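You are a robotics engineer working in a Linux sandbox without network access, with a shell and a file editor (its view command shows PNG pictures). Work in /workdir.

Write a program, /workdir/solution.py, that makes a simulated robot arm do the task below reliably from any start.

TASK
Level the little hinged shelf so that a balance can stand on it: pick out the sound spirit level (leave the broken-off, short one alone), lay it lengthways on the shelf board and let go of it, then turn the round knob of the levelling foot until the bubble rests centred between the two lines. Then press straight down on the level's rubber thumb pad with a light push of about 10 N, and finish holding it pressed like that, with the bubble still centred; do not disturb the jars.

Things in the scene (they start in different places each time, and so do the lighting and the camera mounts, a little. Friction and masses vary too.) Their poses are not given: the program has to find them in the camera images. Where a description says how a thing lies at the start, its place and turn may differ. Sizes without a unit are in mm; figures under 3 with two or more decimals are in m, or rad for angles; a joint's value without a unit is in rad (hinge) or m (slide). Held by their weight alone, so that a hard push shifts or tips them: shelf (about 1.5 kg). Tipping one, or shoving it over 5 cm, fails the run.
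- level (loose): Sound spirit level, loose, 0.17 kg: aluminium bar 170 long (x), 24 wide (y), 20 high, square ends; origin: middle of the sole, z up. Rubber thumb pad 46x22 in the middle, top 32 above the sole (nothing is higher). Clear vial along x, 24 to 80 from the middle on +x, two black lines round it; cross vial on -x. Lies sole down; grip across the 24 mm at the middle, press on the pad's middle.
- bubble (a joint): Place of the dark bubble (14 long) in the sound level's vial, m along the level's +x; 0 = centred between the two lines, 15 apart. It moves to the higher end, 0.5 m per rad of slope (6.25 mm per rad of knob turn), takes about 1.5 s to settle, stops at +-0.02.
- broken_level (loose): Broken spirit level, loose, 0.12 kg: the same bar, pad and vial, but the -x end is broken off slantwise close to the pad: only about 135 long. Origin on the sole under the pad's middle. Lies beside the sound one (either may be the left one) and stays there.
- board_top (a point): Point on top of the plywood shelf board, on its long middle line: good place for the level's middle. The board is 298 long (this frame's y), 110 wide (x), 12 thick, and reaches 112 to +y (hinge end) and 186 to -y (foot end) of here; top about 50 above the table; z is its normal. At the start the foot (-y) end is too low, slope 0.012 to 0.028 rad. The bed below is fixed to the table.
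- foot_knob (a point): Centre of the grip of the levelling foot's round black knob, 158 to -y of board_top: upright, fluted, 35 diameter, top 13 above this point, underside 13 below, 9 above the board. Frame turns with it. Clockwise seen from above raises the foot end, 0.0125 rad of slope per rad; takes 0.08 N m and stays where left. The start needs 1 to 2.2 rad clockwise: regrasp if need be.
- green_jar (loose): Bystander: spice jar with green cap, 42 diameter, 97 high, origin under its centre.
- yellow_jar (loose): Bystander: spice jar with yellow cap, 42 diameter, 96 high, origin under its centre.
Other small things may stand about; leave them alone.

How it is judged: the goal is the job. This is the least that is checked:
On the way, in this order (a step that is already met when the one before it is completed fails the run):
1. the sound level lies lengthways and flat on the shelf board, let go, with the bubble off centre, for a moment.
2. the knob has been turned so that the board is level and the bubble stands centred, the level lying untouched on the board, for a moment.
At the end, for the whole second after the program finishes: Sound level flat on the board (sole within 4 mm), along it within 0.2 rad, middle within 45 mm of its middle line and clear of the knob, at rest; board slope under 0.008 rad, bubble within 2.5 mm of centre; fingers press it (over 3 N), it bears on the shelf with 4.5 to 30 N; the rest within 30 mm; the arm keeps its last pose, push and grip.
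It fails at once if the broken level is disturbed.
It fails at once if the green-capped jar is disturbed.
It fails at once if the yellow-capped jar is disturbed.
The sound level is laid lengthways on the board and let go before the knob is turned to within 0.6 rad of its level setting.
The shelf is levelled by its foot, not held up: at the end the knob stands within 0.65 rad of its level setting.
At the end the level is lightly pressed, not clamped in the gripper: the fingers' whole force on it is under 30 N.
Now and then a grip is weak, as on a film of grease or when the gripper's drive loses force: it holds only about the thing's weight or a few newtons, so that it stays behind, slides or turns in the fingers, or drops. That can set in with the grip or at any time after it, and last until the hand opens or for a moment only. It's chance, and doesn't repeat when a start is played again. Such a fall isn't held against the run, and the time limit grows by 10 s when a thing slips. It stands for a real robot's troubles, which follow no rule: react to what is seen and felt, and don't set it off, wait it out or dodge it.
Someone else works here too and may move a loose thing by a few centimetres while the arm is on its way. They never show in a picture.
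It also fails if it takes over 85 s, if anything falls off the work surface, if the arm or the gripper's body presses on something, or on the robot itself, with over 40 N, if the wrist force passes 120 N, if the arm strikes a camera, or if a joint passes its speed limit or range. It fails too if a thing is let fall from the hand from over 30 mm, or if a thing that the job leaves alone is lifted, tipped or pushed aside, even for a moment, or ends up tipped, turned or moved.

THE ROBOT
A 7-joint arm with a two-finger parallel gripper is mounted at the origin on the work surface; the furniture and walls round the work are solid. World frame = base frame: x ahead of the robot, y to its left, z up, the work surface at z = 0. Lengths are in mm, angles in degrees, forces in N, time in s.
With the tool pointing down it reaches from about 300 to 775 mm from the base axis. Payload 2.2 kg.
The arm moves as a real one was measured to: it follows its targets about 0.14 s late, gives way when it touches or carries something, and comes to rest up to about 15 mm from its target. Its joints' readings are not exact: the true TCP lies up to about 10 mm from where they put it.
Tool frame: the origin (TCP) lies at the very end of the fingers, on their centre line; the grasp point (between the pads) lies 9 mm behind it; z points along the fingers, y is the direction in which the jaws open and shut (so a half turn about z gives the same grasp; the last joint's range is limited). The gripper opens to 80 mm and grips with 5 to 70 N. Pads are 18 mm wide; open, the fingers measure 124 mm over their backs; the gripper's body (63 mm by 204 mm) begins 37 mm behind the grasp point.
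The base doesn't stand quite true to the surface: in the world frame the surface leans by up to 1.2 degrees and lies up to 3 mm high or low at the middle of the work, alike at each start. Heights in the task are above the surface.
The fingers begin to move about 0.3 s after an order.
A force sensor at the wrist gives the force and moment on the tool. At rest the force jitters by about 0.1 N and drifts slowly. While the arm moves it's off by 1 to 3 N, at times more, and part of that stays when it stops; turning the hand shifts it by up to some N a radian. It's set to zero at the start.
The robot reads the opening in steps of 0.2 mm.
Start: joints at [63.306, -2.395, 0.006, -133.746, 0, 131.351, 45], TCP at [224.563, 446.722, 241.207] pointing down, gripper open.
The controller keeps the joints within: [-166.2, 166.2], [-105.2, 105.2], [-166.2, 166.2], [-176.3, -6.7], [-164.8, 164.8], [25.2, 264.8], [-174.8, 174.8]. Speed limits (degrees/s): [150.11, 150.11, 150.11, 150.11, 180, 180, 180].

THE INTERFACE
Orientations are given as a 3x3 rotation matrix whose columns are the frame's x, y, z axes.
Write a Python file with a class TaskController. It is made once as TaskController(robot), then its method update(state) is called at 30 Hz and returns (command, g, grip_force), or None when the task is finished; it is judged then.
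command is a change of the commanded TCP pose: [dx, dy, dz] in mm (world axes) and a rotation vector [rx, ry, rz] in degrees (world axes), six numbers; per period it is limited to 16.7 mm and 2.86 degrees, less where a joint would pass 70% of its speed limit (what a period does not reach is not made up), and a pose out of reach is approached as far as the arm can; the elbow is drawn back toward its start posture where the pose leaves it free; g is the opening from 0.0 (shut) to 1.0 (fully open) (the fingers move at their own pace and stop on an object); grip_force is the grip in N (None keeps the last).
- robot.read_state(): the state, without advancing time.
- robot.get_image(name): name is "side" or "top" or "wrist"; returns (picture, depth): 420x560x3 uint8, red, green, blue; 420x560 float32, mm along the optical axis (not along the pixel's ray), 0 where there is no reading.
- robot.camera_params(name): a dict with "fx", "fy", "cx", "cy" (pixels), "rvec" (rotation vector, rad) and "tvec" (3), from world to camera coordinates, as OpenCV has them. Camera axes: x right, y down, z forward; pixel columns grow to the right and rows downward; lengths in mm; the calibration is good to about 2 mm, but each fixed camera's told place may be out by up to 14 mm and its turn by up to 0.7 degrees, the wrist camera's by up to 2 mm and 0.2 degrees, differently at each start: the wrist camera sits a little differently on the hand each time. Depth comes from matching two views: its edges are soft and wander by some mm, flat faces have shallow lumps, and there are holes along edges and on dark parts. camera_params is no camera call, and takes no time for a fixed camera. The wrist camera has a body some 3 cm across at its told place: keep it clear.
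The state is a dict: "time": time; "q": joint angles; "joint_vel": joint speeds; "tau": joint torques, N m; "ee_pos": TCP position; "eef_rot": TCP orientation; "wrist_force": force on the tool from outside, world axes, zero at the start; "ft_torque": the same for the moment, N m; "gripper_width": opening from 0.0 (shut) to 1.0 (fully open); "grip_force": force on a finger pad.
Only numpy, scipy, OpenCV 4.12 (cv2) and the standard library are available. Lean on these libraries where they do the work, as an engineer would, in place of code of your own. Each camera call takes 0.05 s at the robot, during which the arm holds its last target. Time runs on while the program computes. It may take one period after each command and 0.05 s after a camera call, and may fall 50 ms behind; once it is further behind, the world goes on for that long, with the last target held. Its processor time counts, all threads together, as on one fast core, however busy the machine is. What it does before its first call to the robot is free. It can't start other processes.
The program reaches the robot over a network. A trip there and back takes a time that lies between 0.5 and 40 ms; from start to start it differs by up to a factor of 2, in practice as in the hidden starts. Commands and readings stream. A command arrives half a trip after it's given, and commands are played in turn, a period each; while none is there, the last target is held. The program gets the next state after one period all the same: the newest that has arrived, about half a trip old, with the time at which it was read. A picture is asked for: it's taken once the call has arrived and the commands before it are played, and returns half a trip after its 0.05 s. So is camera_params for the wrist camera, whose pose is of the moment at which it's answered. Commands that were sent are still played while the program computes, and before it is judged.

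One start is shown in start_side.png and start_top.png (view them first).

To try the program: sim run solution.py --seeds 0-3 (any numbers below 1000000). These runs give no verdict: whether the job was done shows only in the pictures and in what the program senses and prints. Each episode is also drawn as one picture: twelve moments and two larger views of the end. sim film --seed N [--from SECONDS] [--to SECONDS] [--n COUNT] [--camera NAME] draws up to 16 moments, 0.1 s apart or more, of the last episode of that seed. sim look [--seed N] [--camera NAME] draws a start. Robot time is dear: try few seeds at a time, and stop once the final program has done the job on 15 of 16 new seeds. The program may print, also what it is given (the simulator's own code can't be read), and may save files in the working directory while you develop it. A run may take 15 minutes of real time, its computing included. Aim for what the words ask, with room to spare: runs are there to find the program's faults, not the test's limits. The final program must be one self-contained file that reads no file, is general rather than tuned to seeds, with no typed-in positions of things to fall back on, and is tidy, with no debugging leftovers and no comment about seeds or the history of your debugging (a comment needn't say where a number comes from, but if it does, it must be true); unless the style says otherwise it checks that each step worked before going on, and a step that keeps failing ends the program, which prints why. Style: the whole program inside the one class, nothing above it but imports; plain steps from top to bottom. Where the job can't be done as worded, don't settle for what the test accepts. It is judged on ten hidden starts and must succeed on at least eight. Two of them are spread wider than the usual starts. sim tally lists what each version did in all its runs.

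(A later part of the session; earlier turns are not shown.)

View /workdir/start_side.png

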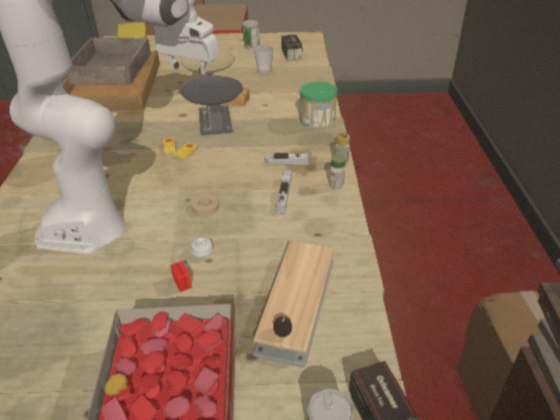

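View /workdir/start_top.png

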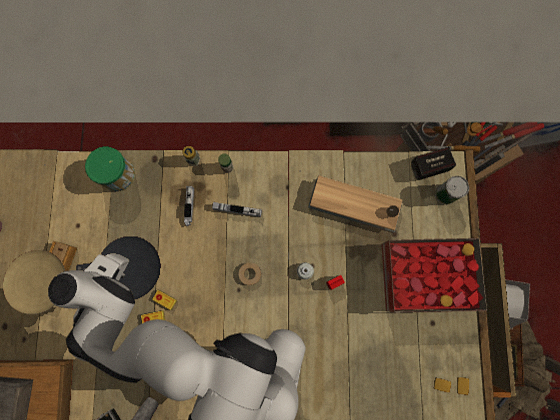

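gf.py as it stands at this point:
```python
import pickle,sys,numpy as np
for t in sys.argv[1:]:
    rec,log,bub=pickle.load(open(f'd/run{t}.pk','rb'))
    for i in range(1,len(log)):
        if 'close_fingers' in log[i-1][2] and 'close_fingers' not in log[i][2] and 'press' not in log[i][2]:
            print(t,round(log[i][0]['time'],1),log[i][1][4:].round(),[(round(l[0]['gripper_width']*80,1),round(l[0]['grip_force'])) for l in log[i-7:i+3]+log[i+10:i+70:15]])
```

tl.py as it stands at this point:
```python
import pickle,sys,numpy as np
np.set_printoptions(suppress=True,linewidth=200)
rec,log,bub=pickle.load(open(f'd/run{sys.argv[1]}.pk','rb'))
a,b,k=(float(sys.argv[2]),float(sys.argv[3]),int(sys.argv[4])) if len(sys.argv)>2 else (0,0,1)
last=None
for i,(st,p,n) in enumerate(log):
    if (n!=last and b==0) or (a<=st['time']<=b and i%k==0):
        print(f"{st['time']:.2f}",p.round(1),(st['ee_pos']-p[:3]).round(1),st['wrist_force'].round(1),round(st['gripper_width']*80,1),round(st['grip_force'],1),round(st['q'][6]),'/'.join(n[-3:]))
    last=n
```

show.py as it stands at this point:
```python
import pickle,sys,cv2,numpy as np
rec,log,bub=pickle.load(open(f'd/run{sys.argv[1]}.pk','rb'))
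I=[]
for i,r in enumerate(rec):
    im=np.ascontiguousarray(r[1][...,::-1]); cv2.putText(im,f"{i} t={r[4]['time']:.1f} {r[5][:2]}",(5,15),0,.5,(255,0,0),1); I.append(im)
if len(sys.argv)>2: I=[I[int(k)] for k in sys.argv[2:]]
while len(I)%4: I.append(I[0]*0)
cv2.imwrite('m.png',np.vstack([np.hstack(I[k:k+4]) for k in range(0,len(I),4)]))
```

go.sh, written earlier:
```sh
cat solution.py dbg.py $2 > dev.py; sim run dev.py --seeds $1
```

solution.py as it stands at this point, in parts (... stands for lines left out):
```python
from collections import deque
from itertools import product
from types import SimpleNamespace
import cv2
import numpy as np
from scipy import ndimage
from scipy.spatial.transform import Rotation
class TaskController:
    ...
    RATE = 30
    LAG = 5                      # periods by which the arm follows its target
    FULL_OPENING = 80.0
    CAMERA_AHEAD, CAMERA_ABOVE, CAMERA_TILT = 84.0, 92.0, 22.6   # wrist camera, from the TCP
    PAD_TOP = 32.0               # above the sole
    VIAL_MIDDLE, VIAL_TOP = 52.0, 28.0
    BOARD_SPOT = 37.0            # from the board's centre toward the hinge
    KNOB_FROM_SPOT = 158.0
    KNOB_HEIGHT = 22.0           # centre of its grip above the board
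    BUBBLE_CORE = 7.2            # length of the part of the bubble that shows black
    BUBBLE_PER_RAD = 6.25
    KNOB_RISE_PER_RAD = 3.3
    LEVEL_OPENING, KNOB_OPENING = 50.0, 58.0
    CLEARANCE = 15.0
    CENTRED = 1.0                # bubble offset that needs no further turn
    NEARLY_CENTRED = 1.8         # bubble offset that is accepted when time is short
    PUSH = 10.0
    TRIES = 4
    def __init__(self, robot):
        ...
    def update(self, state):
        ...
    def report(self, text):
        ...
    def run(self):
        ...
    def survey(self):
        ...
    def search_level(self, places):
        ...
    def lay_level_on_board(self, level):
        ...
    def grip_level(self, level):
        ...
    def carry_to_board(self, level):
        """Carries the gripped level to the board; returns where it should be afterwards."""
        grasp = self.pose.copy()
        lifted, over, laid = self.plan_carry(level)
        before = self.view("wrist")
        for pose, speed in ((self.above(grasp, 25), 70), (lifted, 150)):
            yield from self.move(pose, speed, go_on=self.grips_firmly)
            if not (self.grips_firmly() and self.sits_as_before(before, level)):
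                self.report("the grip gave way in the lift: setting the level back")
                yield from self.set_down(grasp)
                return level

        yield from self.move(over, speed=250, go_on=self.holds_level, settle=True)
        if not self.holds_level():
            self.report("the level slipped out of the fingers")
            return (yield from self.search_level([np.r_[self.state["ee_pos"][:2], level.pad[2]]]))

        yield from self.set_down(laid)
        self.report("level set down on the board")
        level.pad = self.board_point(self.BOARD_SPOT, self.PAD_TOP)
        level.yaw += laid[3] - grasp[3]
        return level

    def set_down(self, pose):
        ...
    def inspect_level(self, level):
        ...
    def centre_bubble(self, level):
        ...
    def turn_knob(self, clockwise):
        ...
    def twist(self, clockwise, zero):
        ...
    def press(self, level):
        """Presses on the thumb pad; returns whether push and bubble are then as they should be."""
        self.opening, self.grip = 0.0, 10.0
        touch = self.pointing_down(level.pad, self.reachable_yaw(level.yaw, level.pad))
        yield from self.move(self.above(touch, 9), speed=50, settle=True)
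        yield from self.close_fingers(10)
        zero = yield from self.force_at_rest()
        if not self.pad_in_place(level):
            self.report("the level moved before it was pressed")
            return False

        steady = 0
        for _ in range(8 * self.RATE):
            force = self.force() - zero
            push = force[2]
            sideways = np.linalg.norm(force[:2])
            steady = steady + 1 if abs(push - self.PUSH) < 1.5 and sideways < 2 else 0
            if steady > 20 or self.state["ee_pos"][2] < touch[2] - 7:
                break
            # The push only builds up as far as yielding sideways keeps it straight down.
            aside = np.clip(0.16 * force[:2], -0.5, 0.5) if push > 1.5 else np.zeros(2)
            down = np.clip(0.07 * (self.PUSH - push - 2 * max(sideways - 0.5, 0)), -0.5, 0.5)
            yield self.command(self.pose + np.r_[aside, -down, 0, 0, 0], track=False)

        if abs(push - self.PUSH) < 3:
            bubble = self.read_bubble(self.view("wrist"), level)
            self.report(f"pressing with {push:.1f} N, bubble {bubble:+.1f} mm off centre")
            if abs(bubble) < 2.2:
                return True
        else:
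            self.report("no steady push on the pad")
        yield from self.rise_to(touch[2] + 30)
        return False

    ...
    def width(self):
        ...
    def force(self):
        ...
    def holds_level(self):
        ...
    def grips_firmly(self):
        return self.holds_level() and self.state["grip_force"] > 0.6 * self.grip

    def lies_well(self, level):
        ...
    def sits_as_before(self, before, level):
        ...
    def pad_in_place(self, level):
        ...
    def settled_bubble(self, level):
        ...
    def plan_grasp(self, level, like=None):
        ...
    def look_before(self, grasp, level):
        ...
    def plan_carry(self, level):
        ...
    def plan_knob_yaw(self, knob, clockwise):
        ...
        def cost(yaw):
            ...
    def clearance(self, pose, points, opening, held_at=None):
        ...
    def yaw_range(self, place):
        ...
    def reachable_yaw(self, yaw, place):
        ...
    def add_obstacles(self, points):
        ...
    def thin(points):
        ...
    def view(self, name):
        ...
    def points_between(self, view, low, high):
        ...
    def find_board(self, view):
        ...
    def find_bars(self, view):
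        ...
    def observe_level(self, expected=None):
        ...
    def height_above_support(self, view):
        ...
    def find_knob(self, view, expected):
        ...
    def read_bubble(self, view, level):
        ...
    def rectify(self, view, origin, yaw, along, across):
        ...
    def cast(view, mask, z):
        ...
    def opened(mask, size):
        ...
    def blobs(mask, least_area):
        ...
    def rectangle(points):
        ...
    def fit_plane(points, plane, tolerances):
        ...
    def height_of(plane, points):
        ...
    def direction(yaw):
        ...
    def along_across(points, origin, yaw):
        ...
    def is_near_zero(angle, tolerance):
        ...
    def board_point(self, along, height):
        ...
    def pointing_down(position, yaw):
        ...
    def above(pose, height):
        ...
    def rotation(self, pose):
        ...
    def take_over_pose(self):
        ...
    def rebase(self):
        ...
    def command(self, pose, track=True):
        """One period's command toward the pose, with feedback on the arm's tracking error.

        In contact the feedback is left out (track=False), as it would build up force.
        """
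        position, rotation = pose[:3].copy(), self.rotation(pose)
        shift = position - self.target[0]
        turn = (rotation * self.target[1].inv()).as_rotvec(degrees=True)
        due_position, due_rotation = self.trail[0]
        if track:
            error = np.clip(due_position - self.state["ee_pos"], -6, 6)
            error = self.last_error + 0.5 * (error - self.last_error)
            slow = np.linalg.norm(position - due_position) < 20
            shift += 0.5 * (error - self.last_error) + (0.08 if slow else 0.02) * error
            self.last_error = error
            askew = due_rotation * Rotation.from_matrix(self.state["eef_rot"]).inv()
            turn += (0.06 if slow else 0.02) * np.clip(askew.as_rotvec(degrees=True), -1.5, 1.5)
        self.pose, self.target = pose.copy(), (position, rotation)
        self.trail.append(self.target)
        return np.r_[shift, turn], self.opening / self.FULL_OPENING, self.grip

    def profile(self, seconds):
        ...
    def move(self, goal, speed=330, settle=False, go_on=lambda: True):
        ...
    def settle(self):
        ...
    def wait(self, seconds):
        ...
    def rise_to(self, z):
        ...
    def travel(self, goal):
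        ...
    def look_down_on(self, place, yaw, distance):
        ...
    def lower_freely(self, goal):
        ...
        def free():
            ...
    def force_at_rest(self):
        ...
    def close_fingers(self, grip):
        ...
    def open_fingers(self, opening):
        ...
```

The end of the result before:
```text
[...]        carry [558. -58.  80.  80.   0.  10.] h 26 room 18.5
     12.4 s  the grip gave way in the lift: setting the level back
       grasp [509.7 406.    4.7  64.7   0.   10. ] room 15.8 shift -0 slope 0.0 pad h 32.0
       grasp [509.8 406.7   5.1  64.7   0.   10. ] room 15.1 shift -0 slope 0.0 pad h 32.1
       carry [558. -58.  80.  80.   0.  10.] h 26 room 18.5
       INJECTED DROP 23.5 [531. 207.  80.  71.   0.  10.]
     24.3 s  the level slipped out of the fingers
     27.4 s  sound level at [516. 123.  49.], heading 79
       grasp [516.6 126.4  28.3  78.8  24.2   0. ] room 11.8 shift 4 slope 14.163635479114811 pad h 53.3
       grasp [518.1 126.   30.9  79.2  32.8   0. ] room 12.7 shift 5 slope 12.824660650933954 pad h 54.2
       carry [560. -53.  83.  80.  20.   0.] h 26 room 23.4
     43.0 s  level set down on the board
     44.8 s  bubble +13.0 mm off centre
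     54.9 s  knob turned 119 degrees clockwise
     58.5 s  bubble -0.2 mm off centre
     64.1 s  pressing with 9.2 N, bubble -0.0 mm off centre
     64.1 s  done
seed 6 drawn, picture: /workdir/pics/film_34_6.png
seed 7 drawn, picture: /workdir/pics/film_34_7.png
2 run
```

```bash
cd /workdir; python3 gf.py 20966825 20907075 20907046 20966845 | grep -v '34.3, 25'; python3 tl.py 20966825 11.9 13.4 1; sim tally | tail -3; python3 show.py 20966825 6 7 8 9 10 11 12 13 14 15 16 17
```

View /workdir/m.png

```text
20966825 12.3 [ 0. 10.] [(34.3, 0), (31.1, 0), (27.8, 0), (24.8, 37), (24.6, 37), (24.6, 37), (24.6, 37), (24.6, 37), (23.7, 8), (23.7, 20), (23.7, 20), (23.7, 20), (49.4, 4), (50.0, 0)]
20966825 20.7 [ 0. 10.] [(34.3, 0), (31.1, 0), (27.8, 0), (24.8, 37), (24.6, 37), (24.6, 37), (24.6, 37), (24.6, 37), (24.6, 37), (24.6, 37), (24.6, 37), (24.6, 37), (24.6, 37), (24.6, 37)]
20966825 36.1 [33.  0.] [(31.1, 0), (27.8, 1), (24.6, 0), (23.3, 40), (23.3, 40), (23.3, 40), (23.3, 40), (23.3, 40), (23.3, 40), (23.3, 40), (23.3, 40), (23.3, 40), (23.3, 40), (23.3, 40)]
20907075 12.9 [10.  0.] [(31.1, 0), (27.8, 0), (24.6, 0), (23.5, 40), (23.5, 40), (23.5, 40), (23.5, 40), (23.5, 40), (23.5, 40), (23.5, 40), (23.5, 40), (23.5, 40), (23.5, 40), (23.5, 40)]
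20907075 29.1 [-0.  0.] [(31.1, 0), (27.8, 0), (24.6, 0), (23.5, 40), (23.5, 40), (23.5, 40), (23.5, 40), (23.5, 40), (23.5, 40), (23.5, 40), (23.5, 40), (23.5, 40), (23.5, 40), (23.5, 40)]
20907046 12.1 [-10.   0.] [(31.1, 0), (27.8, 0), (24.6, 0), (23.7, 40), (23.7, 40), (23.7, 40), (23.7, 40), (23.7, 40), (23.7, 40), (23.7, 40), (23.7, 40), (23.7, 40), (23.7, 40), (23.7, 40)]
20907046 28.0 [-0.  0.] [(31.1, 0), (27.8, 0), (24.6, 0), (23.7, 40), (23.7, 40), (23.7, 40), (23.7, 40), (23.7, 40), (23.7, 40), (23.7, 40), (23.7, 40), (23.7, 40), (23.7, 40), (23.7, 40)]
20966845 13.2 [0. 0.] [(31.1, 0), (27.8, 0), (24.6, 0), (23.5, 40), (23.5, 40), (23.5, 40), (23.5, 40), (23.5, 40), (23.5, 40), (23.5, 40), (23.5, 40), (23.5, 40), (23.5, 40), (23.5, 40)]
11.90 [509.7 406.    4.7  64.7   0.   10. ] [ 0.6  0.6 -0.2] [ 0.4 -0.3 -0. ] 46.6 0.0 11 grip_level/close_fingers/wait
11.93 [509.7 406.    4.7  64.7   0.   10. ] [ 0.6  0.6 -0.2] [ 0.5 -0.5  0.1] 43.8 0.0 11 grip_level/close_fingers/wait
11.97 [509.7 406.    4.7  64.7   0.   10. ] [ 0.6  0.6 -0.2] [ 0.4 -0.5 -0.1] 40.8 0.0 11 grip_level/close_fingers/wait
12.00 [509.7 406.    4.7  64.7   0.   10. ] [ 0.6  0.6 -0.2] [ 0.4 -0.4 -0. ] 37.5 0.0 11 grip_level/close_fingers/wait
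12.03 [509.7 406.    4.7  64.7   0.   10. ] [ 0.6  0.6 -0.2] [ 0.3 -0.5 -0.1] 34.3 0.0 11 grip_level/close_fingers/wait
12.07 [509.7 406.    4.7  64.7   0.   10. ] [ 0.6  0.6 -0.2] [ 0.4 -0.7  0. ] 31.1 0.0 11 grip_level/close_fingers/wait
12.10 [509.7 406.    4.7  64.7   0.   10. ] [ 0.6  0.6 -0.2] [ 0.4 -0.6 -0.1] 27.8 0.0 11 grip_level/close_fingers/wait
12.13 [509.7 406.    4.7  64.7   0.   10. ] [ 0.7  0.6 -0.2] [ 0.5 -1.7  4.8] 24.8 36.9 11 grip_level/close_fingers/wait
12.17 [509.7 406.    4.7  64.7   0.   10. ] [ 1.   0.6 -0. ] [ 0.5 -0.4 -1.3] 24.6 36.6 11 grip_level/close_fingers/wait
12.20 [509.7 406.    4.7  64.7   0.   10. ] [ 1.   0.6 -0.1] [ 0.3 -0.8 -0.2] 24.6 36.7 11 grip_level/close_fingers/wait
12.23 [509.7 406.    4.7  64.7   0.   10. ] [ 1.   0.6 -0.1] [ 0.2 -0.8  0.4] 24.6 36.7 11 grip_level/close_fingers/wait
12.27 [509.7 406.    4.8  64.7   0.   10. ] [ 1.   0.6 -0.1] [ 0.2 -0.8  0.5] 24.6 36.7 11 lay_level_on_board/carry_to_board/move
12.43 [509.7 406.    4.8  64.7   0.   10. ] [1.4 0.7 0. ] [ 0.3 -0.6  0.4] 23.7 7.5 11 set_down/force_at_rest/wait
12.46 [509.7 406.    4.8  64.7   0.   10. ] [1.4 0.7 0. ] [ 0.2 -0.6  0.4] 23.7 20.0 11 set_down/force_at_rest/wait
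12.49 [509.7 406.    4.8  64.7   0.   10. ] [1.4 0.7 0. ] [ 0.2 -0.5  0.5] 23.7 20.0 11 set_down/force_at_rest/wait
12.53 [509.7 406.    4.8  64.7   0.   10. ] [1.4 0.7 0. ] [ 0.2 -0.6  0.5] 23.7 20.0 11 set_down/force_at_rest/wait
12.56 [509.7 406.    4.8  64.7   0.   10. ] [1.4 0.7 0. ] [ 0.2 -0.5  0.7] 23.7 20.0 11 set_down/force_at_rest/wait
12.59 [509.7 406.    4.8  64.7   0.   10. ] [1.4 0.7 0. ] [ 0.1 -0.4  0.7] 23.7 20.0 11 set_down/force_at_rest/wait
12.62 [509.7 406.    4.2  64.7   0.   10. ] [1.4 0.7 0.5] [ 0.1 -0.4  0.9] 23.7 20.0 11 lay_level_on_board/carry_to_board/set_down
12.66 [509.7 406.    3.7  64.7   0.   10. ] [1.4 0.7 1.1] [ 0.  -0.7  1. ] 23.7 20.0 11 lay_level_on_board/carry_to_board/set_down
12.69 [509.7 406.    3.2  64.7   0.   10. ] [1.4 0.7 1.6] [ 0.  -0.6  1.1] 23.7 20.0 11 lay_level_on_board/carry_to_board/set_down
12.72 [509.7 406.    2.6  64.7   0.   10. ] [1.4 0.7 2.1] [ 0.1 -0.6  1.4] 23.7 20.0 11 lay_level_on_board/carry_to_board/set_down
12.76 [509.7 406.    2.1  64.7   0.   10. ] [1.4 0.7 2.7] [ 0.  -0.7  1.4] 23.7 20.0 11 lay_level_on_board/carry_to_board/set_down
12.79 [509.7 406.    1.6  64.7   0.   10. ] [1.4 0.7 3.2] [ 0.1 -0.8  1.5] 23.7 20.0 11 lay_level_on_board/carry_to_board/set_down
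12.82 [509.7 406.    1.   64.7   0.   10. ] [1.4 0.7 3.7] [-0.1 -0.8  1.9] 23.7 20.0 11 lay_level_on_board/carry_to_board/set_down
12.86 [509.7 406.    0.5  64.7   0.   10. ] [1.4 0.7 4.2] [ 0.2 -0.9  2.1] 23.7 20.0 11 lay_level_on_board/carry_to_board/set_down
12.89 [509.7 406.   -0.   64.7   0.   10. ] [1.4 0.7 4.8] [ 0.1 -0.9  2.4] 23.7 20.0 11 lay_level_on_board/carry_to_board/set_down
12.93 [509.7 406.   -0.6  64.7   0.   10. ] [1.4 0.7 5.3] [-0.1 -1.   2.7] 23.7 20.0 11 lay_level_on_board/carry_to_board/set_down
12.96 [509.7 406.   -1.1  64.7   0.   10. ] [1.4 0.7 5.8] [-0.2 -1.1  3.4] 23.7 20.0 11 lay_level_on_board/carry_to_board/set_down
12.99 [509.7 406.   -1.6  64.7   0.   10. ] [1.4 0.7 6.3] [-0.3 -1.1  3.7] 23.7 20.0 11 lay_level_on_board/carry_to_board/set_down
13.03 [509.7 406.   -2.2  64.7   0.   10. ] [1.4 0.7 6.8] [-0.5 -1.1  4.1] 23.7 20.0 11 lay_level_on_board/carry_to_board/set_down
13.06 [509.7 406.   -2.2  64.7   0.   10. ] [1.4 0.7 6.8] [-0.4 -1.2  4.4] 23.7 20.0 11 set_down/open_fingers/wait
13.09 [509.7 406.   -2.2  64.7   0.   10. ] [1.4 0.7 6.8] [-0.6 -1.3  4.8] 23.7 20.0 11 set_down/open_fingers/wait
13.12 [509.7 406.   -2.2  64.7   0.   10. ] [1.4 0.7 6.8] [-0.5 -1.3  4.7] 23.7 20.0 11 set_down/open_fingers/wait
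13.16 [509.7 406.   -2.2  64.7   0.   10. ] [1.4 0.7 6.8] [-0.4 -1.4  4.9] 23.7 20.0 11 set_down/open_fingers/wait
13.19 [509.7 406.   -2.2  64.7   0.   10. ] [1.3 0.7 6.8] [-0.5 -1.4  4.9] 23.7 20.0 11 set_down/open_fingers/wait
13.22 [509.7 406.   -2.2  64.7   0.   10. ] [1.3 0.7 6.8] [-0.7 -1.4  4.9] 23.7 20.0 11 set_down/open_fingers/wait
13.26 [509.7 406.   -2.2  64.7   0.   10. ] [1.3 0.7 6.8] [-0.6 -1.4  5.1] 23.7 20.0 11 set_down/open_fingers/wait
13.29 [509.7 406.   -2.2  64.7   0.   10. ] [1.4 0.7 6.8] [-0.5 -1.4  5.2] 23.7 20.0 11 set_down/open_fingers/wait
13.32 [509.7 406.   -2.2  64.7   0.   10. ] [1.3 0.7 6.8] [-0.4 -1.4  5.1] 23.7 20.0 11 set_down/open_fingers/wait
13.36 [509.7 406.   -2.2  64.7   0.   10. ] [1.4 0.7 6.8] [-0.7 -1.3  5.1] 23.7 20.0 11 set_down/open_fingers/wait
13.39 [509.7 406.   -2.2  64.7   0.   10. ] [1.3 0.7 6.7] [ 0.  -0.5  0.7] 24.8 0.2 11 set_down/open_fingers/wait
version 10, dev.py: 2 runs, on seeds 3-4; peak wrist force 12 N, highest fall 18 mm, largest shift of a thing to be left alone 0 mm
version 11, dev.py: 2 runs, on seeds 6-7; peak wrist force 16 N, highest fall 29 mm, largest shift of a thing to be left alone 1 mm
The program as it stands hasn't run.
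```

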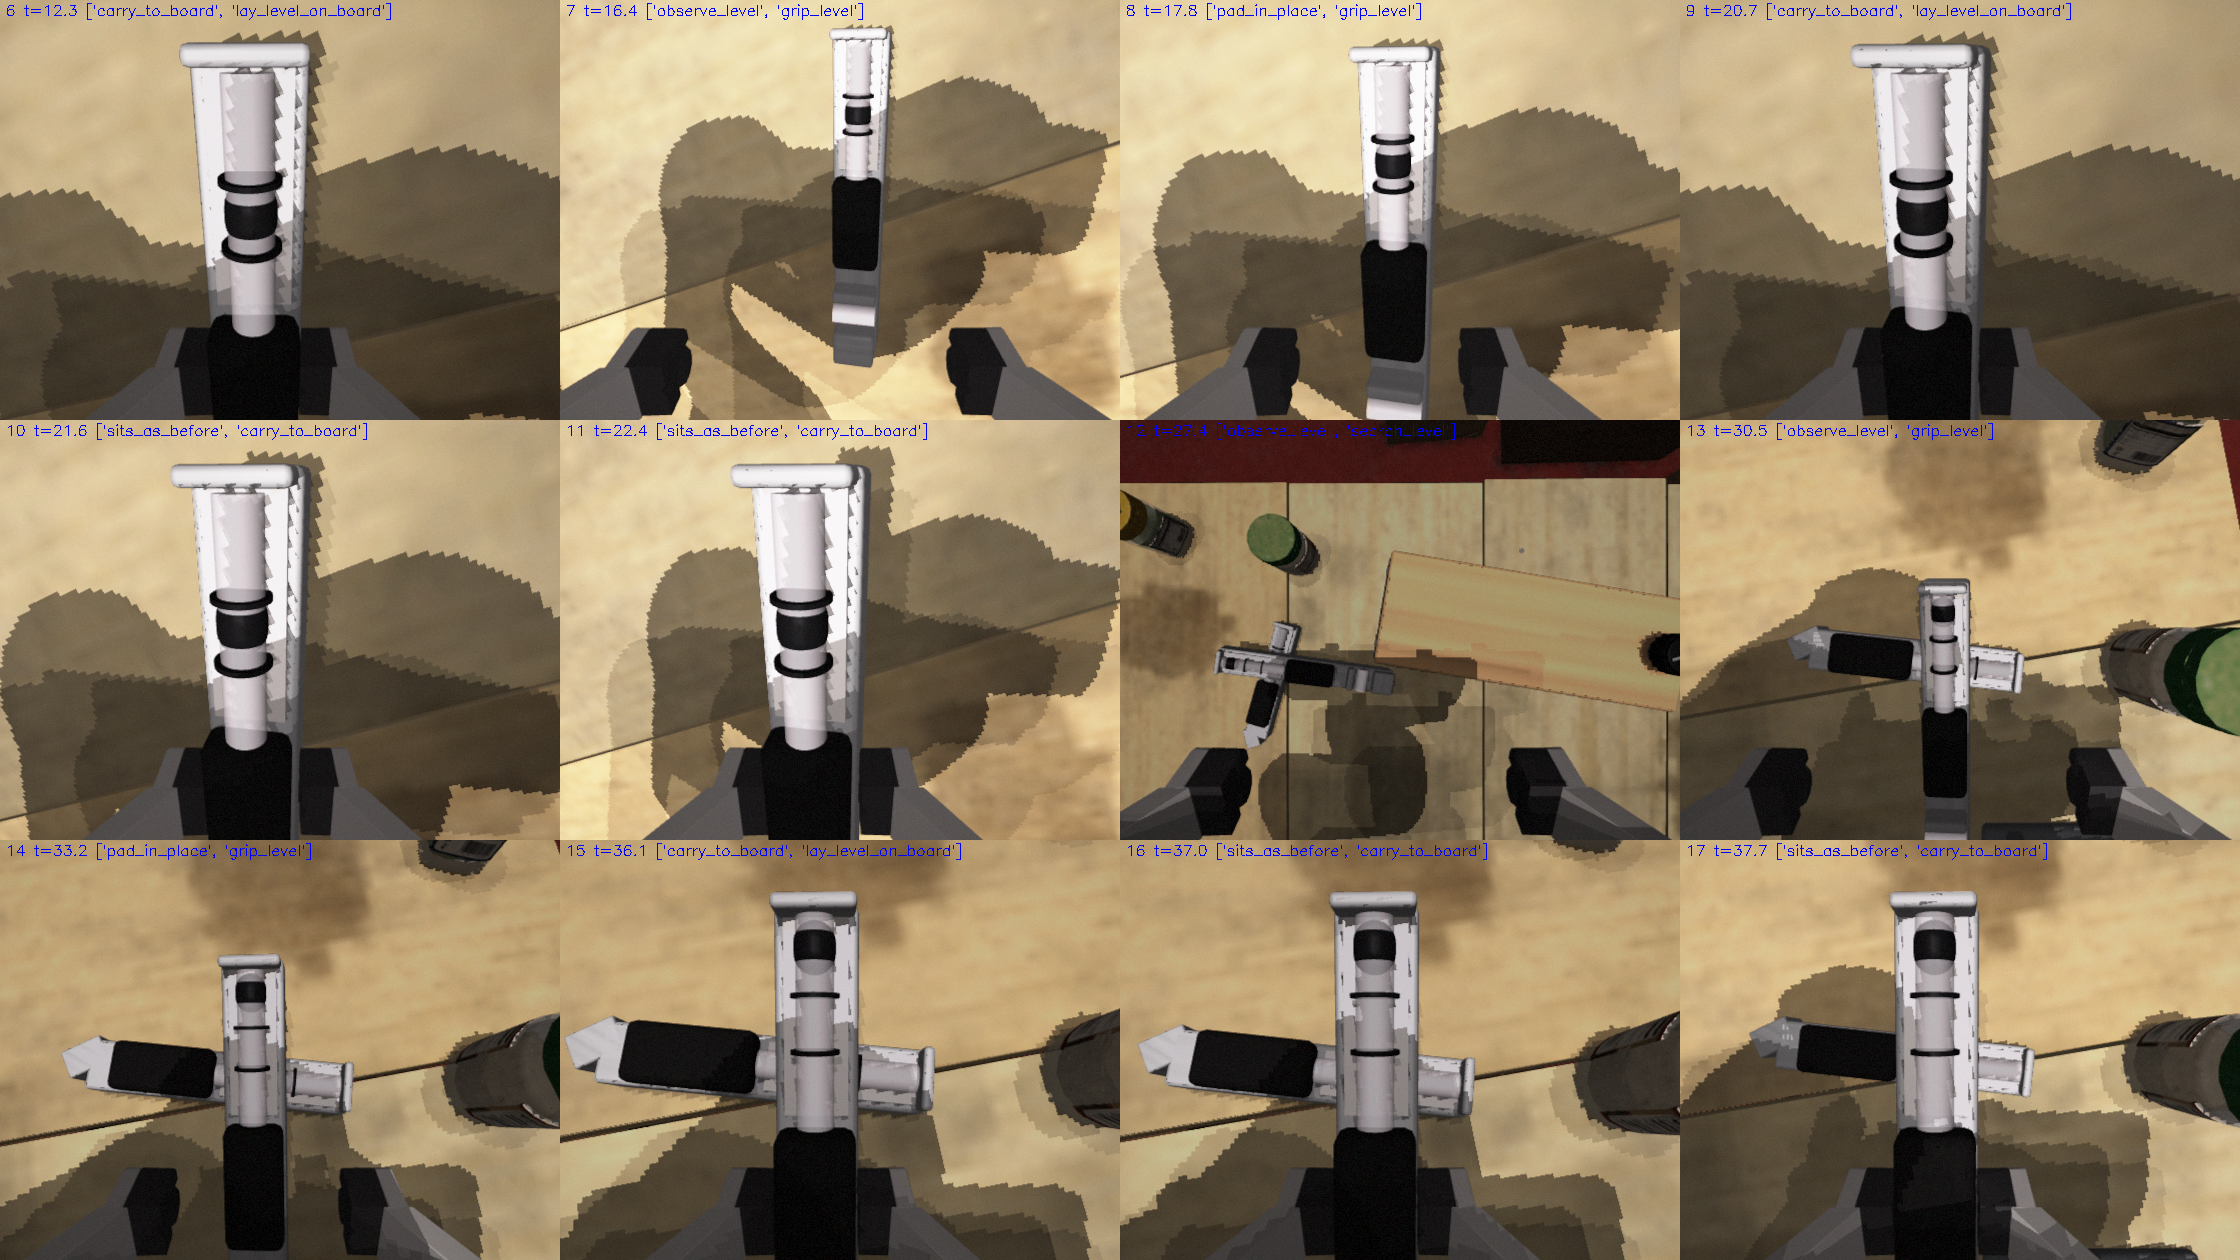

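```bash
cd /workdir; python3 - <<'E'
exec(open('ed.py').read())
rep('''        self.pose, self.target = pose.copy(), (position, rotation)
''','''        if self.opening == 0 and self.width() > 17 and 1 < self.state["grip_force"] < 0.7 * self.grip:
            # The force sags when the held thing settles in the jaws; a new order restores it.
            self.grip = min(self.grip + 1, 65)
        self.pose, self.target = pose.copy(), (position, rotation)
''')
rep('self.state["grip_force"] > 0.6 * self.grip','self.state["grip_force"] > 25')
rep('''        for pose, speed in ((self.above(grasp, 25), 70), (lifted, 150)):
            yield from self.move(pose, speed, go_on=self.grips_firmly)
''','''        for pose, speed in ((self.above(grasp, 20), 50), (lifted, 150)):
            yield from self.move(pose, speed, go_on=self.holds_level)
''')
rep("aside = np.clip(0.16 * force[:2]","aside = np.clip(0.16 * force[:2]")
rep("2 * max(sideways - 0.5, 0)), -0.5, 0.5)","2 * max(sideways - 1, 0)), -0.5, 0.5)")
save()
E
sh go.sh 7,511,519,5 > o.txt; grep -v -e printed -e drawn o.txt; python3 gf.py $(grep tag o.txt | awk '{print $2}') | grep -v '34.3, 25'; sim tally | tail -2
```

```text
seed 7: ran (42.48 s, 0.76 s of it while the program computed)
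  peaks (forces smoothed over 0.04 s; joint_speed as a share of its limit): {'wrist_N': 10.93, 'joint_speed': 0.67}
    tag 21071898
      2.8 s  shelf at [553. -94.  44.], heading 79
      5.3 s  sound level at [511. 405.  27.], heading 65
       grasp [509.  406.    4.2  64.7   0.   10. ] room 16.0 shift -0 slope 0.0 pad h 32.0
       grasp [509.8 406.    4.8  64.7   0.   10. ] room 15.8 shift -0 slope 0.0 pad h 32.0
       carry [558. -57.  80.  79.   0.  10.] h 26 room 20.0
     20.5 s  level set down on the board
     22.0 s  bubble +12.8 mm off centre
     32.1 s  knob turned 117 degrees clockwise
     35.7 s  bubble -0.0 mm off centre
     41.0 s  pressing with 9.3 N, bubble +0.2 mm off centre
     41.0 s  done
seed 511: ran (45.74 s, 1.12 s of it while the program computed)
  peaks (forces smoothed over 0.04 s; joint_speed as a share of its limit): {'wrist_N': 11.82, 'joint_speed': 0.56}
    tag 21071821
      3.1 s  shelf at [ 527. -168.   47.], heading 103
      5.5 s  sound level at [612. 290.  27.], heading 177
       grasp [639.8 287.3   5.2  -3.1 -10.  -10. ] room 15.3 shift -28 slope 0.0 pad h 31.9
       grasp [640.  288.6   6.3  -3.  -10.  -10. ] room 13.4 shift -28 slope 0.0 pad h 31.9
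       carry [ 524. -160.  138.  -77.  -10.  -10.] h 80 room 34.5
     23.2 s  level set down on the board
     27.0 s  bubble +8.0 mm off centre
     36.1 s  knob turned 73 degrees clockwise
     39.4 s  bubble -0.4 mm off centre
     44.3 s  pressing with 9.2 N, bubble -0.2 mm off centre
     44.3 s  done
seed 519: ran (60.98 s, 1.21 s of it while the program computed)
  peaks (forces smoothed over 0.04 s; joint_speed as a share of its limit): {'wrist_N': 11.1, 'joint_speed': 0.7}
    tag 21071945
      3.4 s  shelf at [ 500. -292.   44.], heading 87
      6.0 s  sound level at [584. 224.  25.], heading 265
       grasp [581.8 183.6   6.7  84.8  30.  -10. ] room 14.1 shift 41 slope -0.0 pad h 32.1
       grasp [583.9 185.1   6.6  85.   30.  -10. ] room 10.8 shift 41 slope -0.0 pad h 32.0
       carry [ 501. -295.   85.   87.   30.  -10.] h 26 room 18.0
     16.9 s  the grip gave way in the lift: setting the level back
       grasp [583.9 185.1   6.6  85.   30.  -10. ] room 10.8 shift 41 slope -0.0 pad h 32.0
       grasp [585.8 180.4   6.1  78.5  30.    0. ] room 11.9 shift 41 slope -0.0 pad h 32.1
       carry [ 500. -295.  108.   87.   30.   -0.] h 50 room 28.4
     36.4 s  level set down on the board
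     40.3 s  bubble -13.4 mm off centre
     51.0 s  knob turned 123 degrees clockwise
     54.4 s  bubble -0.0 mm off centre
     59.5 s  pressing with 9.1 N, bubble -0.0 mm off centre
     59.5 s  done
seed 5: ran (40.99 s, 0.68 s of it while the program computed)
  peaks (forces smoothed over 0.04 s; joint_speed as a share of its limit): {'wrist_N': 11.68, 'joint_speed': 0.64}
    tag 21072133
      2.8 s  shelf at [ 452. -101.   44.], heading 82
      4.4 s  sound level at [553.  93.  26.], heading 116
       grasp [552.   92.5   3.2 116.4   0.   10. ] room 14.1 shift 0 slope 0.0 pad h 32.2
       grasp [551.7  93.    4.  116.3   0.   10. ] room 15.0 shift 0 slope 0.0 pad h 32.2
       carry [456. -64.  82.  82.  -0.  10.] h 26 room 22.0
     19.4 s  level set down on the board
     21.0 s  bubble +12.2 mm off centre
     30.9 s  knob turned 112 degrees clockwise
     34.4 s  bubble -0.2 mm off centre
     39.5 s  pressing with 9.4 N, bubble -0.0 mm off centre
     39.5 s  done
4 run
21071898 12.1 [ 0. 10.] [(34.3, 0), (31.1, 0), (27.8, 0), (24.8, 37), (24.6, 37), (24.6, 37), (24.6, 37), (24.6, 37), (24.6, 37), (24.6, 37), (24.6, 37), (24.6, 37), (24.6, 37), (24.6, 37)]
21071898 28.9 [0. 0.] [(42.5, 0), (39.0, 0), (35.8, 2), (34.3, 26), (34.3, 26), (34.3, 26), (34.3, 26), (34.3, 26), (34.3, 26), (34.3, 26), (34.3, 26), (34.3, 26), (34.3, 26), (34.3, 26)]
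21071821 13.8 [-10. -10.] [(31.1, 0), (27.8, 0), (24.6, 22), (24.2, 39), (24.2, 39), (24.2, 39), (24.2, 39), (24.2, 39), (24.2, 39), (24.2, 39), (24.2, 39), (24.2, 39), (24.2, 39), (24.2, 39)]
21071945 16.0 [ 30. -10.] [(34.3, 0), (31.1, 0), (27.8, 0), (25.0, 37), (25.0, 37), (25.0, 37), (25.0, 37), (25.0, 37), (23.7, 7), (23.7, 7), (23.7, 7), (9.3, 20), (12.7, 0), (49.8, 0)]
21071945 27.7 [30. -0.] [(31.1, 0), (27.8, 0), (24.6, 0), (23.5, 40), (23.5, 40), (23.5, 40), (23.5, 40), (23.5, 40), (23.5, 40), (23.5, 40), (23.5, 40), (23.5, 40), (23.5, 40), (23.5, 40)]
21072133 11.9 [-0. 10.] [(34.3, 0), (31.1, 0), (27.8, 1), (24.8, 38), (24.8, 38), (24.8, 38), (24.8, 38), (24.8, 38), (24.8, 38), (24.8, 38), (24.8, 38), (24.8, 38), (24.8, 38), (24.8, 38)]
21072133 27.8 [ 0. -0.] [(42.5, 0), (39.0, 0), (35.8, 5), (34.3, 26), (34.3, 26), (34.3, 26), (34.3, 26), (34.3, 26), (34.3, 26), (34.3, 26), (34.3, 26), (34.3, 26), (34.3, 26), (34.3, 26)]
version 12, dev.py: 4 runs, on seeds 5,7,511,519; peak wrist force 12 N, highest fall 1 mm, largest shift of a thing to be left alone 0 mm
The program as it stands hasn't run.
```

```bash
cd /workdir; python3 tl.py 21071945 15.8 18.2 1 | cut -c1-130; python3 - <<'E'
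import pickle,numpy as np
rec,log,bub=pickle.load(open('/workdir/d/run19901037.pk','rb'))
print([(round(l[0]['time'],2),round(l[0]['gripper_width']*80,1),round(l[0]['grip_force'],1)) for l in log if 12.6<l[0]['time']<14.6])
E
sim film --seed 519 --from 15.7 --to 18.3 --n 12 --camera wrist
```

```text
15.82 [583.9 185.1   6.6  85.   30.  -10. ] [ 3.7  0.8 -0.9] [-0.  -0.6 -0.3] 27.8 0.1 -76 grip_level/close_fingers/wait
15.85 [583.9 185.1   6.6  85.   30.  -10. ] [ 3.7  0.8 -1.1] [ 0.7 -0.1  0.5] 25.0 37.0 -76 grip_level/close_fingers/wait
15.88 [583.9 185.1   6.6  85.   30.  -10. ] [ 3.8  0.8 -1.1] [ 0.  -0.3 -0.5] 25.0 37.0 -76 grip_level/close_fingers/wait
15.92 [583.9 185.1   6.6  85.   30.  -10. ] [ 4.   0.8 -1.1] [-0.3 -0.5 -0.1] 25.0 37.1 -75 grip_level/close_fingers/wait
15.95 [583.9 185.1   6.6  85.   30.  -10. ] [ 4.1  0.9 -1.1] [-0.4 -0.4 -0.4] 25.0 37.1 -75 grip_level/close_fingers/wait
15.98 [583.9 185.1   6.6  85.   30.  -10. ] [ 4.2  0.9 -1.1] [-0.4 -0.5 -0.3] 25.0 37.1 -75 lay_level_on_board/carry_to_board/move
16.14 [583.9 185.1   6.7  85.   30.  -10. ] [ 5.   0.9 -0.2] [ 0.  -0.3 -0.2] 23.7 6.8 -75 lay_level_on_board/carry_to_board/move
16.18 [583.9 185.1   6.8  85.   30.  -10. ] [ 5.   0.9 -0.4] [ 0.1 -0.6  0.2] 23.7 6.7 -75 lay_level_on_board/carry_to_board/move
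16.21 [583.9 185.1   7.   85.   30.  -10. ] [ 5.   0.9 -0.6] [ 0.3 -0.4 -0.2] 23.7 6.7 -75 lay_level_on_board/carry_to_board/move
16.24 [583.9 185.1   7.5  85.   30.  -10. ] [ 4.9  0.9 -1. ] [ 0.4 -0.3 -0.4] 23.7 6.7 -75 lay_level_on_board/carry_to_board/move
16.27 [583.9 185.1   8.1  85.   30.  -10. ] [ 4.7  0.9 -1.7] [ 0.5 -0.2 -0.4] 23.7 6.7 -75 lay_level_on_board/carry_to_board/move
16.31 [583.9 185.1   8.9  85.   30.  -10. ] [ 4.5  0.8 -2.5] [ 0.3 -0.3 -0.4] 23.7 6.7 -74 lay_level_on_board/carry_to_board/move
16.34 [583.9 185.1  10.   85.   30.  -10. ] [ 4.2  0.8 -3.5] [ 0.4 -0.3 -0.3] 23.7 6.7 -74 lay_level_on_board/carry_to_board/move
16.38 [583.9 185.1  11.2  85.   30.  -10. ] [ 3.9  0.8 -4.8] [ 0.3 -0.2 -0.4] 23.7 6.7 -74 lay_level_on_board/carry_to_board/move
16.41 [583.9 185.1  12.6  85.   30.  -10. ] [ 3.6  0.8 -6.2] [ 0.6 -0.4 -0.8] 23.7 6.7 -74 lay_level_on_board/carry_to_board/move
16.44 [583.9 185.1  14.2  85.   30.  -10. ] [ 3.4  0.8 -7.7] [ 0.6 -0.5 -0.8] 23.7 6.7 -74 lay_level_on_board/carry_to_board/move
16.48 [583.9 185.1  15.8  85.   30.  -10. ] [ 3.1  0.8 -9.2] [ 0.7 -0.6 -1. ] 23.7 6.7 -74 lay_level_on_board/carry_to_board/move
16.51 [583.9 185.1  17.4  85.   30.  -10. ] [  3.    0.9 -10.7] [ 0.4 -0.6 -1.1] 23.7 6.7 -74 lay_level_on_board/carry_to_board/mo
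16.54 [583.9 185.1  19.1  85.   30.  -10. ] [  3.    1.1 -12.1] [ 0.4 -0.6 -1.3] 23.7 6.7 -73 lay_level_on_board/carry_to_board/mo
16.57 [583.9 185.1  20.6  85.   30.  -10. ] [  3.    1.2 -13.3] [ 0.1 -0.5 -1.1] 23.7 6.7 -73 lay_level_on_board/carry_to_board/mo
16.61 [583.9 185.1  22.   85.   30.  -10. ] [  3.2   1.5 -14.3] [-0.  -0.3 -1.1] 23.7 6.7 -73 lay_level_on_board/carry_to_board/mo
16.64 [583.9 185.1  23.3  85.   30.  -10. ] [  3.3   1.7 -15. ] [ 0.1 -0.4 -1.6] 23.7 6.7 -73 lay_level_on_board/carry_to_board/mo
16.68 [583.9 185.1  24.3  85.   30.  -10. ] [  3.5   1.9 -15.2] [ 0.2 -0.5 -1.4] 23.7 6.7 -73 lay_level_on_board/carry_to_board/mo
16.71 [583.9 185.1  25.2  85.   30.  -10. ] [  3.7   2.  -14.9] [-0.2 -0.2 -1.4] 23.7 6.7 -72 lay_level_on_board/carry_to_board/mo
16.74 [583.9 185.1  25.8  85.   30.  -10. ] [  3.9   2.1 -14.2] [-0.4 -0.6 -1.2] 23.7 6.7 -72 lay_level_on_board/carry_to_board/mo
16.77 [583.9 185.1  26.2  85.   30.  -10. ] [  4.1   2.2 -13. ] [-0.5 -0.8 -1. ] 23.7 6.7 -72 lay_level_on_board/carry_to_board/mo
16.81 [583.9 185.1  26.4  85.   30.  -10. ] [  4.4   2.2 -11.5] [ 0.4 -1.  -0.7] 23.3 6.7 -72 lay_level_on_board/carry_to_board/mo
16.84 [583.9 185.1  26.6  85.   30.  -10. ] [ 4.5  2.1 -9.8] [-0.2 -1.1 -0.2] 19.2 0.0 -72 lay_level_on_board/carry_to_board/move
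16.88 [583.9 185.1  26.6  85.   30.  -10. ] [ 4.6  2.  -7.9] [ 0.1 -0.6  0.6] 16.0 6.6 -71 set_down/force_at_rest/wait
16.91 [583.9 185.1  26.6  85.   30.  -10. ] [ 4.7  1.9 -6. ] [-0.1 -0.3 -0.9] 9.5 15.7 -71 set_down/force_at_rest/wait
16.94 [583.9 185.1  26.6  85.   30.  -10. ] [ 4.4  1.7 -4.5] [ 0.2 -0.2 -0.8] 9.3 20.0 -71 set_down/force_at_rest/wait
16.98 [583.9 185.1  26.6  85.   30.  -10. ] [ 4.   1.5 -3.4] [ 0.   0.  -0.7] 9.3 20.0 -71 set_down/force_at_rest/wait
17.01 [583.9 185.1  26.6  85.   30.  -10. ] [ 3.5  1.2 -2.7] [-0.  -0.2 -0.9] 9.3 20.0 -71 set_down/force_at_rest/wait
17.04 [583.9 185.1  26.6  85.   30.  -10. ] [ 3.   0.9 -2.2] [-0.1 -0.1 -1.4] 9.3 20.0 -71 set_down/force_at_rest/wait
17.07 [583.9 185.1  26.6  85.   30.  -10. ] [ 2.4  0.7 -2. ] [ 0.  -0.3 -1.6] 9.3 20.0 -71 set_down/open_fingers/wait
17.11 [583.9 185.1  26.6  85.   30.  -10. ] [ 1.9  0.5 -2. ] [-0.  -0.  -1.6] 9.3 20.0 -70 set_down/open_fingers/wait
17.14 [583.9 185.1  26.6  85.   30.  -10. ] [ 1.4  0.3 -2.2] [-0.1 -0.3 -1.6] 9.3 20.0 -70 set_down/open_fingers/wait
17.18 [583.9 185.1  26.6  85.   30.  -10. ] [ 1.1  0.2 -2.4] [-0.3 -0.1 -2.1] 9.3 20.0 -70 set_down/open_fingers/wait
17.21 [583.9 185.1  26.6  85.   30.  -10. ] [ 0.7 -0.  -2.6] [-0.2 -0.  -1.8] 9.3 20.0 -70 set_down/open_fingers/wait
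17.24 [583.9 185.1  26.6  85.   30.  -10. ] [ 0.5 -0.2 -2.7] [-0.2  0.1 -1.6] 9.3 20.0 -70 set_down/open_fingers/wait
17.27 [583.9 185.1  26.6  85.   30.  -10. ] [ 0.3 -0.3 -2.7] [-0.2 -0.2 -1.9] 9.3 20.0 -70 set_down/open_fingers/wait
17.31 [583.9 185.1  26.6  85.   30.  -10. ] [ 0.2 -0.4 -2.7] [-0.1 -0.  -1.8] 9.3 20.0 -70 set_down/open_fingers/wait
17.34 [583.9 185.1  26.6  85.   30.  -10. ] [ 0.1 -0.5 -2.7] [-0.  -0.2 -1.7] 9.3 20.0 -70 set_down/open_fingers/wait
17.38 [583.9 185.1  26.6  85.   30.  -10. ] [ 0.  -0.5 -2.6] [-0.3 -0.  -1.6] 9.3 20.0 -70 set_down/open_fingers/wait
17.41 [583.9 185.1  26.6  85.   30.  -10. ] [-0.  -0.5 -2.6] [-0.3 -0.1 -0.5] 10.4 0.0 -70 set_down/open_fingers/wait
17.44 [583.9 185.1  26.6  85.   30.  -10. ] [ 0.1 -0.5 -2.3] [-0.3 -0.1 -0.6] 12.7 0.0 -70 set_down/open_fingers/wait
17.48 [583.9 185.1  26.6  85.   30.  -10. ] [ 0.3 -0.4 -2. ] [ 0.1  0.1 -0.5] 15.3 0.0 -69 set_down/open_fingers/wait
17.51 [583.9 185.1  26.6  85.   30.  -10. ] [ 0.5 -0.2 -1.7] [ 0.   0.  -0.4] 18.5 0.0 -69 set_down/open_fingers/wait
17.54 [583.9 185.1  26.6  85.   30.  -10. ] [ 0.7 -0.1 -1.3] [-0.   0.1 -0.4] 21.6 0.0 -69 set_down/open_fingers/wait
17.57 [583.9 185.1  26.6  85.   30.  -10. ] [ 0.8  0.  -1. ] [ 0.1  0.2 -0.2] 24.8 0.0 -69 set_down/open_fingers/wait
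17.61 [583.9 185.1  26.6  85.   30.  -10. ] [ 1.   0.1 -0.8] [-0.1  0.3 -0.5] 28.3 0.0 -69 set_down/open_fingers/wait
17.64 [583.9 185.1  26.6  85.   30.  -10. ] [ 1.1  0.1 -0.6] [-0.1 -0.1 -0.4] 31.5 0.0 -69 set_down/open_fingers/wait
17.68 [583.9 185.1  26.6  85.   30.  -10. ] [ 1.1  0.2 -0.4] [ 0.1 -0.1 -0.6] 34.7 0.0 -69 set_down/open_fingers/wait
17.71 [583.9 185.1  26.6  85.   30.  -10. ] [ 1.2  0.2 -0.3] [-0.1  0.1 -0.4] 38.2 0.0 -69 set_down/open_fingers/wait
17.74 [583.9 185.1  26.6  85.   30.  -10. ] [ 1.2  0.2 -0.2] [ 0.1 -0.1 -0.5] 41.4 0.0 -69 set_down/open_fingers/wait
17.77 [583.9 185.1  26.6  85.   30.  -10. ] [ 1.1  0.2 -0.1] [ 0.1 -0.2 -0.5] 44.6 0.0 -69 set_down/open_fingers/wait
17.81 [585.  185.3  26.5  85.   30.  -10. ] [ 0.  0. -0.] [ 0.  -0.2 -0.6] 47.4 0.0 -69 set_down/rise_to/move
17.84 [585.  185.3  26.6  85.   30.  -10. ] [-0.1 -0.  -0. ] [ 0.1 -0.1 -0.6] 48.7 0.0 -68 set_down/rise_to/move
17.88 [585.  185.3  26.8  85.   30.  -10. ] [-0.1 -0.1 -0.2] [-0.1 -0.1 -0.4] 49.4 0.0 -68 set_down/rise_to/move
17.91 [585.  185.3  27.3  85.   30.  -10. ] [-0.  -0.1 -0.6] [ 0.  -0.2 -0.6] 49.6 0.0 -68 set_down/rise_to/move
17.94 [585.  185.3  28.   85.   30.  -10. ] [ 0.  -0.1 -1.2] [-0.1 -0.2 -0.6] 49.8 0.0 -68 set_down/rise_to/move
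17.98 [585.  185.3  29.   85.   30.  -10. ] [ 0.1 -0.  -2.2] [-0.1 -0.1 -0.6] 49.8 0.0 -68 set_down/rise_to/move
18.01 [585.  185.3  30.4  85.   30.  -10. ] [ 0.2  0.1 -3.6] [-0.  -0.1 -0.7] 50.0 0.0 -68 set_down/rise_to/move
18.04 [585.  185.3  32.3  85.   30.  -10. ] [ 0.3  0.2 -5.3] [-0.1 -0.1 -0.6] 50.0 0.0 -68 set_down/rise_to/move
18.07 [585.  185.3  34.4  85.   30.  -10. ] [ 0.3  0.3 -7.4] [-0.3 -0.2 -0.7] 50.0 0.0 -68 set_down/rise_to/move
18.11 [585.  185.3  36.9  85.   30.  -10. ] [ 0.4  0.4 -9.7] [ 0.2 -0.3 -1. ] 50.0 0.0 -67 set_down/rise_to/move
18.14 [585.  185.3  39.5  85.   30.  -10. ] [  0.5   0.6 -12.1] [ 0.1 -0.3 -0.9] 50.0 0.0 -67 set_down/rise_to/move
18.18 [585.  185.3  42.3  85.   30.  -10. ] [  0.8   0.7 -14.4] [ 0.4 -0.5 -0.8] 50.0 0.0 -67 set_down/rise_to/move
[(12.62, 23.5, 40.0), (12.65, 23.5, 40.0), (12.73, 23.5, 40.0), (12.77, 23.5, 40.0), (12.8, 23.5, 40.0), (12.83, 23.5, 40.0), (12.87, 23.5, 40.0), (12.9, 23.5, 40.0), (12.93, 23.5, 40.0), (12.97, 23.5, 40.0), (13.0, 23.5, 40.0), (13.03, 23.5, 40.0), (13.07, 23.5, 40.0), (13.1, 23.5, 40.0), (13.13, 23.5, 40.0), (13.17, 23.5, 40.0), (13.2, 23.5, 40.0), (13.23, 23.5, 40.0), (13.27, 23.5, 40.0), (13.3, 23.5, 40.0), (13.33, 23.5, 40.0), (13.37, 23.5, 40.0), (13.4, 23.5, 40.0), (13.43, 23.5, 40.0), (13.47, 23.5, 40.0), (13.5, 23.5, 40.0), (13.59, 23.7, 16.7), (13.62, 23.7, 15.7), (13.66, 23.7, 15.5), (13.69, 23.5, 15.5), (13.72, 22.9, 40.0), (13.76, 22.9, 40.0), (13.79, 22.9, 40.0), (13.82, 22.9, 40.0), (13.86, 22.9, 40.0), (13.89, 22.9, 40.0), (13.93, 22.9, 40.0), (13.96, 22.9, 40.0), (13.99, 22.9, 40.0), (14.03, 22.9, 40.0), (14.06, 22.9, 40.0), (14.09, 22.9, 40.0), (14.12, 22.9, 40.0), (14.16, 22.9, 40.0), (14.19, 22.9, 40.0), (14.22, 22.9, 40.0), (14.26, 22.9, 40.0), (14.29, 22.9, 40.0), (14.32, 22.9, 40.0), (14.36, 22.9, 40.0), (14.39, 22.9, 40.0), (14.43, 22.9, 40.0), (14.46, 22.9, 40.0), (14.49, 22.9, 40.0), (14.53, 22.9, 40.0), (14.56, 22.9, 40.0), (14.59, 22.9, 40.0)]
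picture: /workdir/pics/part_1_519.png
```

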